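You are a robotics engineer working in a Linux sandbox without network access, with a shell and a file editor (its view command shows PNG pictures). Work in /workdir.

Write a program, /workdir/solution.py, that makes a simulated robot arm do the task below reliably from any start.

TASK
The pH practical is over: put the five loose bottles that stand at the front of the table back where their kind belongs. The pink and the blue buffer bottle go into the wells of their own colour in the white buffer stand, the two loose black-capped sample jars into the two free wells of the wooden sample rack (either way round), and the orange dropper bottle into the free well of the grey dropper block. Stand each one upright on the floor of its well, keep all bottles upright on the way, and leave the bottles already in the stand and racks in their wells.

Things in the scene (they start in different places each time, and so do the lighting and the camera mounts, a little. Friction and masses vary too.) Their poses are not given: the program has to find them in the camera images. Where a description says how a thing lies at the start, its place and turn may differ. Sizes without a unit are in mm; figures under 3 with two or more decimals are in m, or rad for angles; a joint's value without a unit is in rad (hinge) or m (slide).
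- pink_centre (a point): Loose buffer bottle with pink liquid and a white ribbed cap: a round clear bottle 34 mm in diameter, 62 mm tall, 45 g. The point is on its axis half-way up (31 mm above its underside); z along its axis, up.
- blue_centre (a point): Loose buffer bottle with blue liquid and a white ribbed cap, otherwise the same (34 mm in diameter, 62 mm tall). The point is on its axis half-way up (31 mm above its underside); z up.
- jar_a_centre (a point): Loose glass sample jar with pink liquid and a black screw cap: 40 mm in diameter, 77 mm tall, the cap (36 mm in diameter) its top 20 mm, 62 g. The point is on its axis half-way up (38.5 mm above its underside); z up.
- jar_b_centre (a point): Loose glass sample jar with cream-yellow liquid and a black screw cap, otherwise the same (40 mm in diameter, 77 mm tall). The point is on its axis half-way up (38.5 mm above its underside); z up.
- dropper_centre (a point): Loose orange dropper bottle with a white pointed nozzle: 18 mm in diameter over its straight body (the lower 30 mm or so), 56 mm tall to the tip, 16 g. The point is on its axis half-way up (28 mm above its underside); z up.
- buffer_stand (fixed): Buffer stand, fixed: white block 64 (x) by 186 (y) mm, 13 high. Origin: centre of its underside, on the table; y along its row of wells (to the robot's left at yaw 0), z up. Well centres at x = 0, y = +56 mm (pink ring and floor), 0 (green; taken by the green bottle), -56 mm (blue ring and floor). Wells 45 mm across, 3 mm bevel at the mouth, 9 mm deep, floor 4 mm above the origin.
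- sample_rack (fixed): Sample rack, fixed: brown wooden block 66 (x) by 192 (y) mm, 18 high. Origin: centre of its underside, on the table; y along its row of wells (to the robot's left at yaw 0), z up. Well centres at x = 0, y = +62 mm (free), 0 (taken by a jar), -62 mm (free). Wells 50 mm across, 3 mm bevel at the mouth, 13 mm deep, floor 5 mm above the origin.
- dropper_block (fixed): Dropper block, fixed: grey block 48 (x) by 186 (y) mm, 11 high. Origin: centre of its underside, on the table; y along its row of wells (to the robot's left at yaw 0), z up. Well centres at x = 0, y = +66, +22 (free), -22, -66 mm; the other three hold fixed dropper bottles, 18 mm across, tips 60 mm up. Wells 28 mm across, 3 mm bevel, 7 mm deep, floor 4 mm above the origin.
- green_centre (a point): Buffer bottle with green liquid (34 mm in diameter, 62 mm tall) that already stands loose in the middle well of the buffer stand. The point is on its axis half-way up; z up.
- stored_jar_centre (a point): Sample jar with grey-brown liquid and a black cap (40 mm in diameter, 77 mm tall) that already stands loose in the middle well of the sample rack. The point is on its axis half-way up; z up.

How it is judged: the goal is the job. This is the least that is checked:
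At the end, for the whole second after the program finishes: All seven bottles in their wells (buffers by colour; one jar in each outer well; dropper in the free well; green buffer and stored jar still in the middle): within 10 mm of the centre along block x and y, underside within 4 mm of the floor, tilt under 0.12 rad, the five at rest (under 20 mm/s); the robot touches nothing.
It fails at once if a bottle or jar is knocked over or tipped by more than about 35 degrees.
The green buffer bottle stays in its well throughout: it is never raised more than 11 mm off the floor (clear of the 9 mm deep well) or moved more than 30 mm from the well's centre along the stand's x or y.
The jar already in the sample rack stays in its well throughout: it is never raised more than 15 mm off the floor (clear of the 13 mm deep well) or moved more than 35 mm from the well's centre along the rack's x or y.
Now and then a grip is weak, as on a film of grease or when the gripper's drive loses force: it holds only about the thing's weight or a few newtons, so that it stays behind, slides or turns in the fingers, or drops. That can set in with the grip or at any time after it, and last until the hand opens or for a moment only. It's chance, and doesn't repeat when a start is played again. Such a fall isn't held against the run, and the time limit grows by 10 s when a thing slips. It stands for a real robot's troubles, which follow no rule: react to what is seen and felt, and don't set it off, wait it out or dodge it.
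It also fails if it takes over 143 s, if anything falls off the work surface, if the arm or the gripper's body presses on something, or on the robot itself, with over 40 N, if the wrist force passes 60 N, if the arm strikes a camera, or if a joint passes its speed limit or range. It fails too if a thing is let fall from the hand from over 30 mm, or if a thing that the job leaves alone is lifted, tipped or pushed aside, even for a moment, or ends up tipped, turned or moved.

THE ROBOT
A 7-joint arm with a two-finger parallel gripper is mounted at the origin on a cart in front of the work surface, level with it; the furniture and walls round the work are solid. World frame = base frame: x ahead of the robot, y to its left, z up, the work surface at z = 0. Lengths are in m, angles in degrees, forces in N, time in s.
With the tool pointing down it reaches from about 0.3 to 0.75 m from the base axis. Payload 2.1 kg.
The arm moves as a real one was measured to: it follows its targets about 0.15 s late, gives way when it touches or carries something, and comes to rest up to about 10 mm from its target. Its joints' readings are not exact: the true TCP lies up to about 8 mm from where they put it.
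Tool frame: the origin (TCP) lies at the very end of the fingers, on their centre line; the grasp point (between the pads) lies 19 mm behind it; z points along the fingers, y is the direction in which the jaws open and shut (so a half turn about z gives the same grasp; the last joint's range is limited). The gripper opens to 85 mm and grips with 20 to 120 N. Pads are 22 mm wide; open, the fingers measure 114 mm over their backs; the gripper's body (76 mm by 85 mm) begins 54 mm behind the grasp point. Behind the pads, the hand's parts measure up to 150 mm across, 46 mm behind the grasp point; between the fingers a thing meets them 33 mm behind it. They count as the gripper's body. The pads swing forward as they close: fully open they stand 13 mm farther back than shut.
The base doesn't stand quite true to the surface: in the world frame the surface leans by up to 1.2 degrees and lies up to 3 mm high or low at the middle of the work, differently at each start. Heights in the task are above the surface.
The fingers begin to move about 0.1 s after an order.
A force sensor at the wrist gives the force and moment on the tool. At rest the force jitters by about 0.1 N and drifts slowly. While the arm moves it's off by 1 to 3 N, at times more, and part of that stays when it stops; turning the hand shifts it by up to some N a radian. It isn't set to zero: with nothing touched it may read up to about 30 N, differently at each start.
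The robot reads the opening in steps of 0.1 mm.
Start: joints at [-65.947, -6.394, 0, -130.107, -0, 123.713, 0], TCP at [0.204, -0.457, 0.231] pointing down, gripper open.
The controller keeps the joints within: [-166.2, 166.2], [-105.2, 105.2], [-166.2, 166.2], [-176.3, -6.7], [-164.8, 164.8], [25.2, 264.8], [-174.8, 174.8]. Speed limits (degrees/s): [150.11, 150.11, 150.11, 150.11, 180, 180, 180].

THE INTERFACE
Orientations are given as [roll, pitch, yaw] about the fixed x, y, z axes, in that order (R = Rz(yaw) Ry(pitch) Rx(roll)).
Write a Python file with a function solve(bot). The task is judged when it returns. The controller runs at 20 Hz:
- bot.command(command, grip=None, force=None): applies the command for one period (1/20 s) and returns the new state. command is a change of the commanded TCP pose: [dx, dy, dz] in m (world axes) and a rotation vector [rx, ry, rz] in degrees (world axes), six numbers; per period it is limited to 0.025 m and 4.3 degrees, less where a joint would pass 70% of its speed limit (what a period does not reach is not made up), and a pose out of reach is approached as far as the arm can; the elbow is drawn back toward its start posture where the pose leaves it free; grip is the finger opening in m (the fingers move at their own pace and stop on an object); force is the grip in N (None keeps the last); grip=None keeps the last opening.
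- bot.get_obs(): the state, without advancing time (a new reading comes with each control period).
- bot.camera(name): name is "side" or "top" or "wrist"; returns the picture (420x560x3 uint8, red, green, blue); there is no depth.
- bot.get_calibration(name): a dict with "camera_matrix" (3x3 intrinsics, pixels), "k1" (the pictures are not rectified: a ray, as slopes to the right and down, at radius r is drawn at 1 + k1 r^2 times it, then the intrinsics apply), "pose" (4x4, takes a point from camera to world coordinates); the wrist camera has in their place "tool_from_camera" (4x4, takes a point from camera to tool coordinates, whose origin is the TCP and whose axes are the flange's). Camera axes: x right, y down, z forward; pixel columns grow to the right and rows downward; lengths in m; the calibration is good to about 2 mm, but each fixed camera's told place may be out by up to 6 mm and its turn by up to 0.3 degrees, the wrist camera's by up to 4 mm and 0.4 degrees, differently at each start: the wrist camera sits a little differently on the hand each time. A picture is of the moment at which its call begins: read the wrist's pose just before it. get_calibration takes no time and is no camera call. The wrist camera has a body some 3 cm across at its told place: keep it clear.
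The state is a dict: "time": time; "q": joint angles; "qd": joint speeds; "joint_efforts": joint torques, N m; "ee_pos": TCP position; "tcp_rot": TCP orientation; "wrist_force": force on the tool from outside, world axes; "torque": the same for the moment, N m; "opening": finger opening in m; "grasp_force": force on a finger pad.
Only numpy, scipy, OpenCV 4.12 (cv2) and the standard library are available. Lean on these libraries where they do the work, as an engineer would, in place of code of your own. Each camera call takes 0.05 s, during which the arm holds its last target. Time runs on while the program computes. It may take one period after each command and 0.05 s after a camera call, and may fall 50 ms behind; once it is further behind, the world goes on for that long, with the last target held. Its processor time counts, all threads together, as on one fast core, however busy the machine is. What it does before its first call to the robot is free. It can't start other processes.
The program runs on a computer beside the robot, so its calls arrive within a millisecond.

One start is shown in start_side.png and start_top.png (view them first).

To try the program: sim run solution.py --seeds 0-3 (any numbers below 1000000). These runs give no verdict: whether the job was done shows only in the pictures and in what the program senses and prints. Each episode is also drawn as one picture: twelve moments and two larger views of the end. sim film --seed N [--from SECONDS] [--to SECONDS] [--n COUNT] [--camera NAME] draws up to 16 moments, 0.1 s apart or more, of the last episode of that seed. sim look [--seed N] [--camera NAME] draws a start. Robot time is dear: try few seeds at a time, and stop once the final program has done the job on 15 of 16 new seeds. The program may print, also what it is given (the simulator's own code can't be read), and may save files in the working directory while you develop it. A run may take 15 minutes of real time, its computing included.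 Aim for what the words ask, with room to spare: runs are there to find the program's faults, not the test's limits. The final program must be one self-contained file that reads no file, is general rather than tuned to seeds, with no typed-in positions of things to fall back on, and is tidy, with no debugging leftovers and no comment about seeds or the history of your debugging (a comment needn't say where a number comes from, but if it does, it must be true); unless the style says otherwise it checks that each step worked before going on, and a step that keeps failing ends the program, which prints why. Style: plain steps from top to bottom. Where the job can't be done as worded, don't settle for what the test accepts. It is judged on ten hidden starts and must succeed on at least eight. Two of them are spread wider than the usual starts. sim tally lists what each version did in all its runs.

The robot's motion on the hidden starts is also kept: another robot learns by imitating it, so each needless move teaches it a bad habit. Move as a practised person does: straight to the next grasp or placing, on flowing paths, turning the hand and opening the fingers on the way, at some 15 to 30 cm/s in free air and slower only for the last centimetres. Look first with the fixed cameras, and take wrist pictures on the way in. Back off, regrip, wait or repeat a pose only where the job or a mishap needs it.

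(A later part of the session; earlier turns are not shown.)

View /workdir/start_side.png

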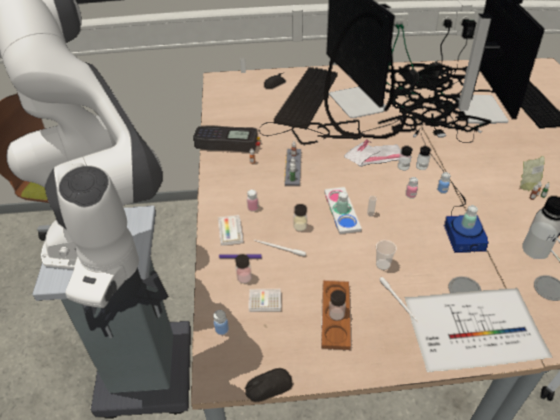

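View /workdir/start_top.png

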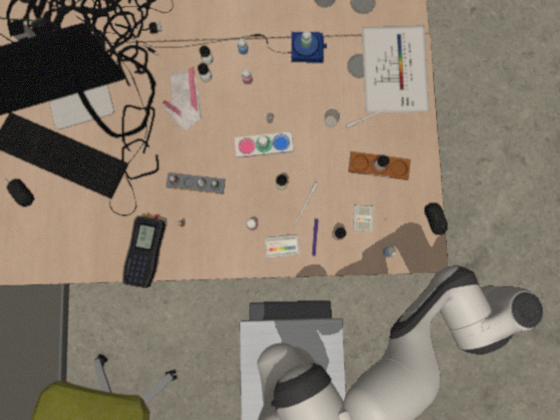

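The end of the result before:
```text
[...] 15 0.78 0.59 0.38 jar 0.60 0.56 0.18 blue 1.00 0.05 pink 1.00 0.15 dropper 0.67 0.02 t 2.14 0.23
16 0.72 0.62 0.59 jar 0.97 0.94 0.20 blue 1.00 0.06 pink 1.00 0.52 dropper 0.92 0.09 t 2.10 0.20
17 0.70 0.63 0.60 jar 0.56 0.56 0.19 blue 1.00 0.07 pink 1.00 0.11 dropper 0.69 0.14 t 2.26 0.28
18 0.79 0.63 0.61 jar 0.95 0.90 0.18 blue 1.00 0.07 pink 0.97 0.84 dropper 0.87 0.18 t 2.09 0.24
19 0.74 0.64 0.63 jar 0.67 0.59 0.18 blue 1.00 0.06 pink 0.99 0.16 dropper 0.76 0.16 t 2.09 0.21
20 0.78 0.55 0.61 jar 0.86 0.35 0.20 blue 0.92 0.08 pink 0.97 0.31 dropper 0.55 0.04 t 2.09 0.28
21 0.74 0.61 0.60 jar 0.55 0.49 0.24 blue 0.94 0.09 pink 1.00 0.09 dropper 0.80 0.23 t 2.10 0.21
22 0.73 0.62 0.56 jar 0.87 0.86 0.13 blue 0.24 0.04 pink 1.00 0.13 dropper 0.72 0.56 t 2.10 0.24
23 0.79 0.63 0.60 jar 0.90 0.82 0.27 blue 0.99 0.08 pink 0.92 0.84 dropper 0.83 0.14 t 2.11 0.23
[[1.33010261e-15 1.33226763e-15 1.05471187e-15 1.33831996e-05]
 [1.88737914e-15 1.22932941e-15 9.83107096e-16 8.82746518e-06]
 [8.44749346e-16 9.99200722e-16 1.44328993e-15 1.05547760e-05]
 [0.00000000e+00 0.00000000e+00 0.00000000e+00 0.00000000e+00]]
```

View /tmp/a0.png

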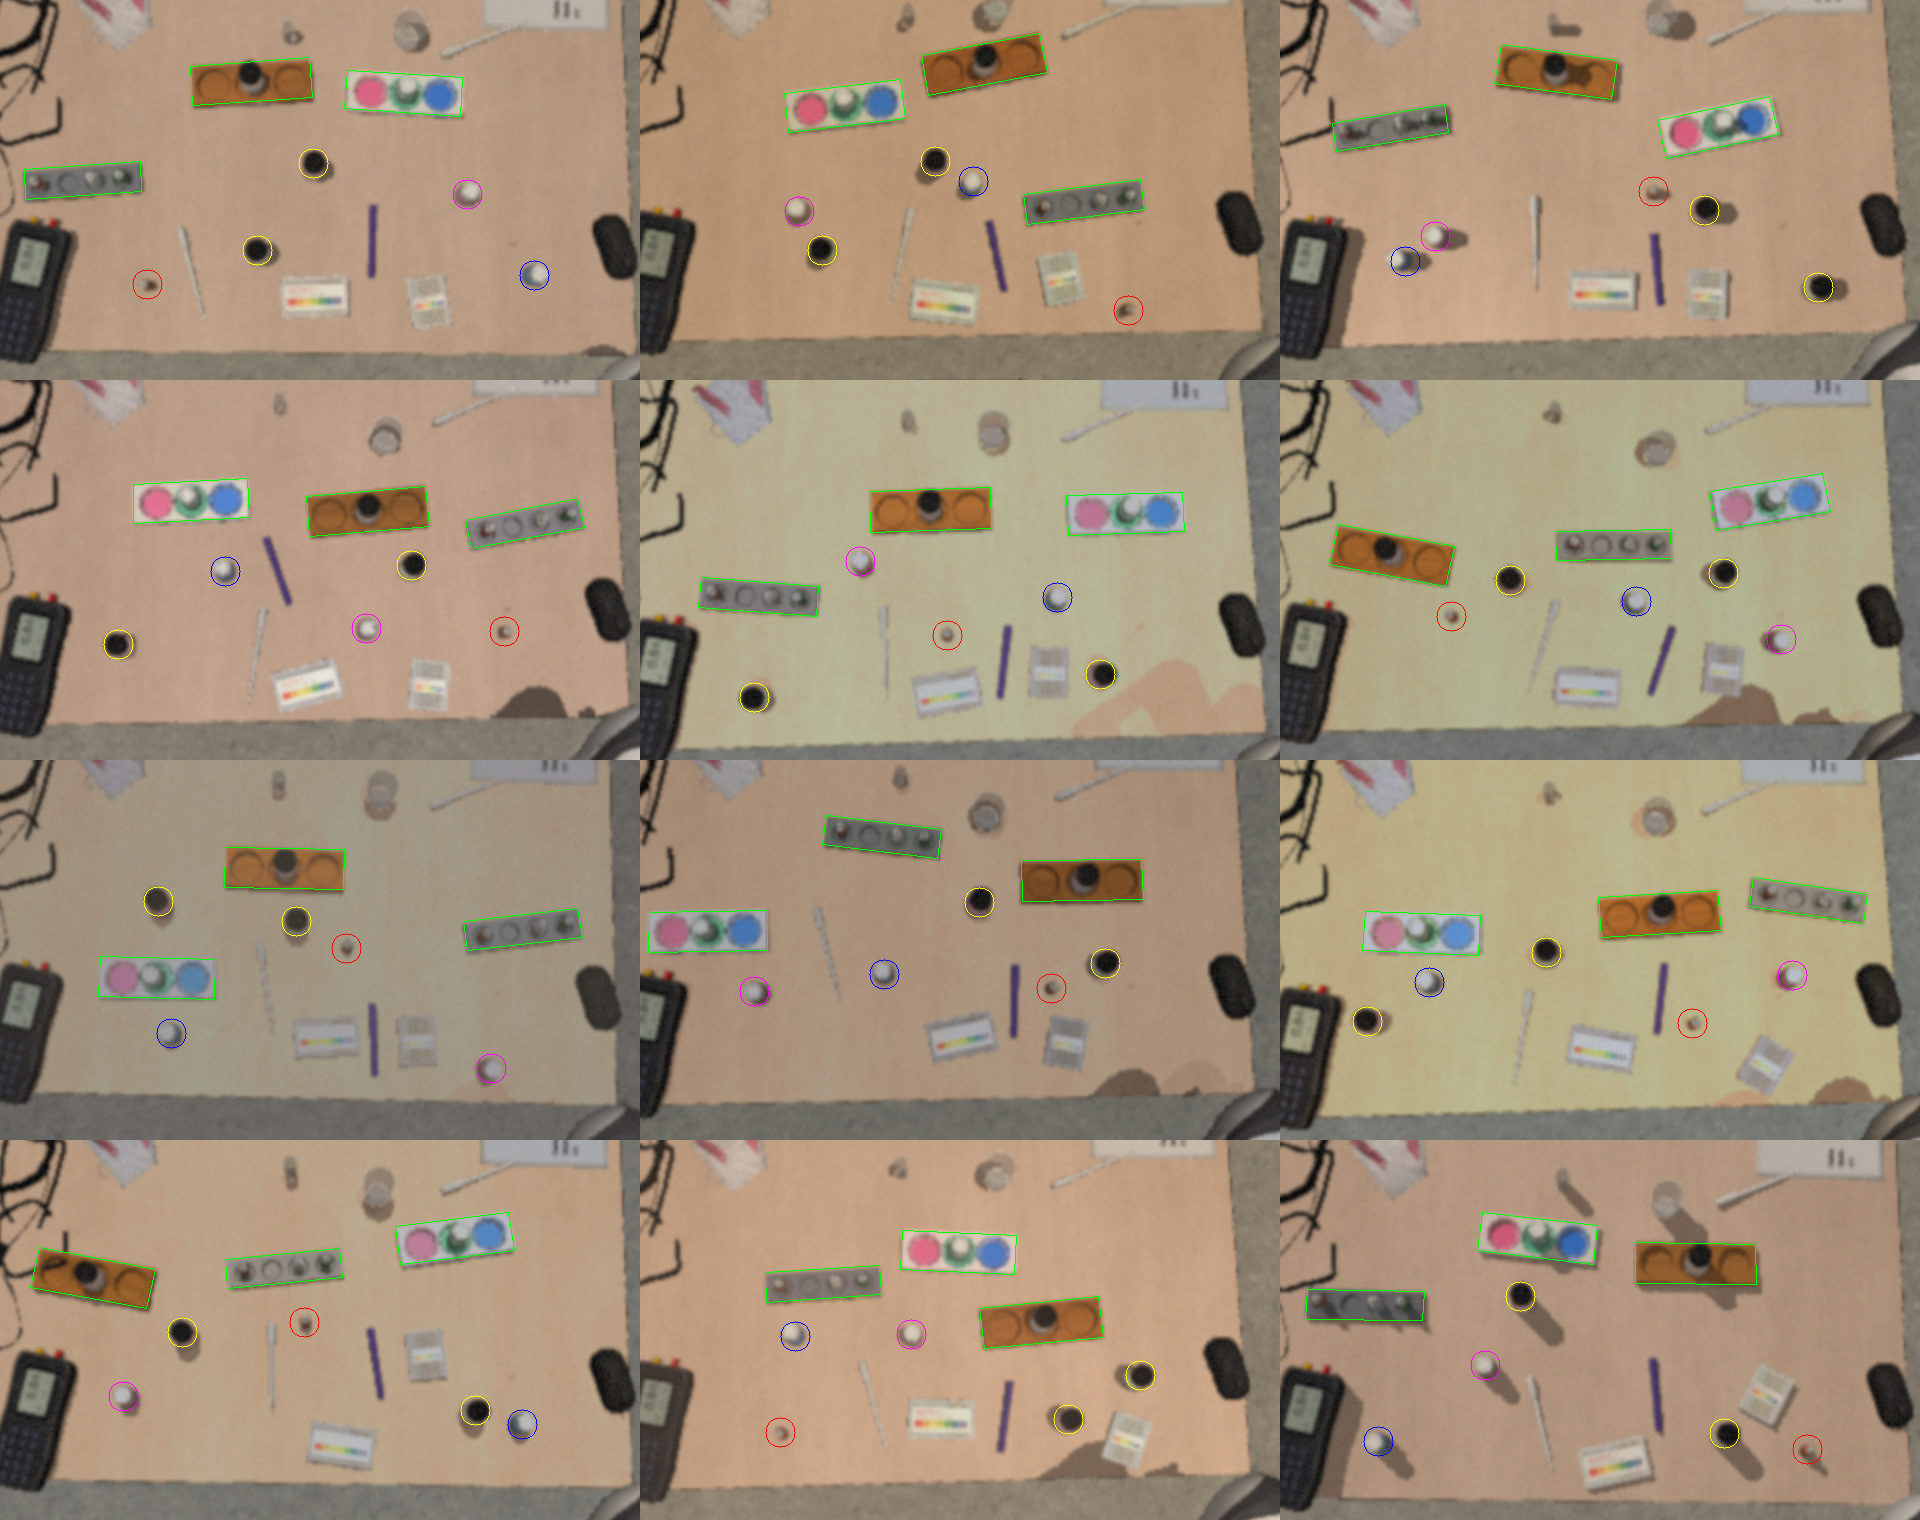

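```bash
cd /workdir/dev; cat > tour_tail.py <<'E'
import pickle
def solve(bot):
    top,side=Plan(bot,'top'),Plan(bot,'side'); H=make_holders()
    for i,h in enumerate(H): find_holder(h,top,H[:i])
    sc=bottle_scores(top,side); ok=IN_REACH.copy(); B=[]
    for h in H: ok&=~h.covers(GRID,.015)
    for k in ('jar','jar','blue','pink','dropper'):
        m=smooth(sc[k],.005)*ok; p=GRID[np.unravel_index(m.argmax(),m.shape)]; ok&=np.linalg.norm(GRID-p,axis=-1)>.04; B.append((k,p))
    o=bot.get_obs(); print(o['time']); cur=np.append(o['ee_pos'],o['tcp_rot'][2]); log=[]; pics=[]
    def pic(tag):
        o=bot.get_obs(); pics.append((tag,o,bot.camera('wrist')))
    def go(p,grip,tag,every=4,hold=10):
        nonlocal cur
        a=cur.copy(); p=np.array(p); T=max(.7,np.linalg.norm((p-a)[:3])/.18); t0=bot.get_obs()['time']; k=0
        while True:
            t=bot.get_obs()['time']+.05-t0; s=min(t/T,1); n=a+(p-a)*s*s*(3-2*s); d=n-cur; cur=n
            o=bot.command([*d[:3],0,0,d[3]],grip); log.append((cur,o)); k+=1
            if every and k%every==0 and s>.5 and s<1: pic(tag)
            if t>T+hold*.05: break
        pic(tag+'_rest')
    pic('start')
    for (k,p),g,z,w in sorted(zip(B,(.066,.066,.06,.06,.044),(.095,.095,.08,.08,.075),range(5)),key=lambda e:e[0][1][1]):
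        go([*p,.14,-90],g,k); go([*p,z,-90],g,k,0)
        go([*p,.14,-90],g,k+'up',0,0)
    for h,y,g in ((H[0],.056,.034),(H[1],-.062,.04),(H[2],.022,.018)):
        w=h.well(y); yaw=-90+np.degrees(h.yaw)
        go([*w[:2],.14,yaw],g,h.name); go([*w[:2],.07,yaw],g,h.name,0); go([*w[:2],.14,yaw],g,'up',0,0)
    pickle.dump(dict(log=log,pics=pics,B=B,H=[(h.place,h.yaw) for h in H],cal=bot.get_calibration('wrist')),open('/workdir/dev/data/tour.pk','wb'))
E
cat p1.py tour_tail.py > tour.py; cd ..; for s in 1 4; do sim run dev/tour.py --seeds $s; mv dev/data/tour.pk dev/data/tour$s.pk; done
cd dev; python3 -c "
import pickle,cv2,numpy as np
for s in (1,4):
    d=pickle.load(open(f'data/tour{s}.pk','rb'))
    P=[p for p in d['pics'] if p[0].endswith('rest') and 'up' not in p[0]]
    print(len(P)); ims=[p[2] for p in P]
    cv2.imwrite(f'/tmp/b{s}.png',np.vstack([np.hstack(ims[i:i+4]) for i in range(0,16,4)])[...,::-1])
"; python3 -c "import matplotlib"
```

View /tmp/b1.png

View /tmp/b4.png

```text
seed 1: ran (32.72 s, 0.77 s of it while the program computed)
  peaks (forces smoothed over 0.04 s; joint_speed as a share of its limit): {'wrist_N': 1.76, 'joint_speed': 0.4}
  printed:
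    0.8667
seed 1 drawn, picture: /workdir/pics/film_25_1.png
1 run
seed 4: ran (35.29 s, 0.64 s of it while the program computed)
  peaks (forces smoothed over 0.04 s; joint_speed as a share of its limit): {'wrist_N': 1.92, 'joint_speed': 0.28}
  printed:
    0.6833
seed 4 drawn, picture: /workdir/pics/film_26_4.png
1 run
16
16
Traceback (most recent call last):
  File "<string>", line 1, in <module>
    import matplotlib
ModuleNotFoundError: No module named 'matplotlib'
```

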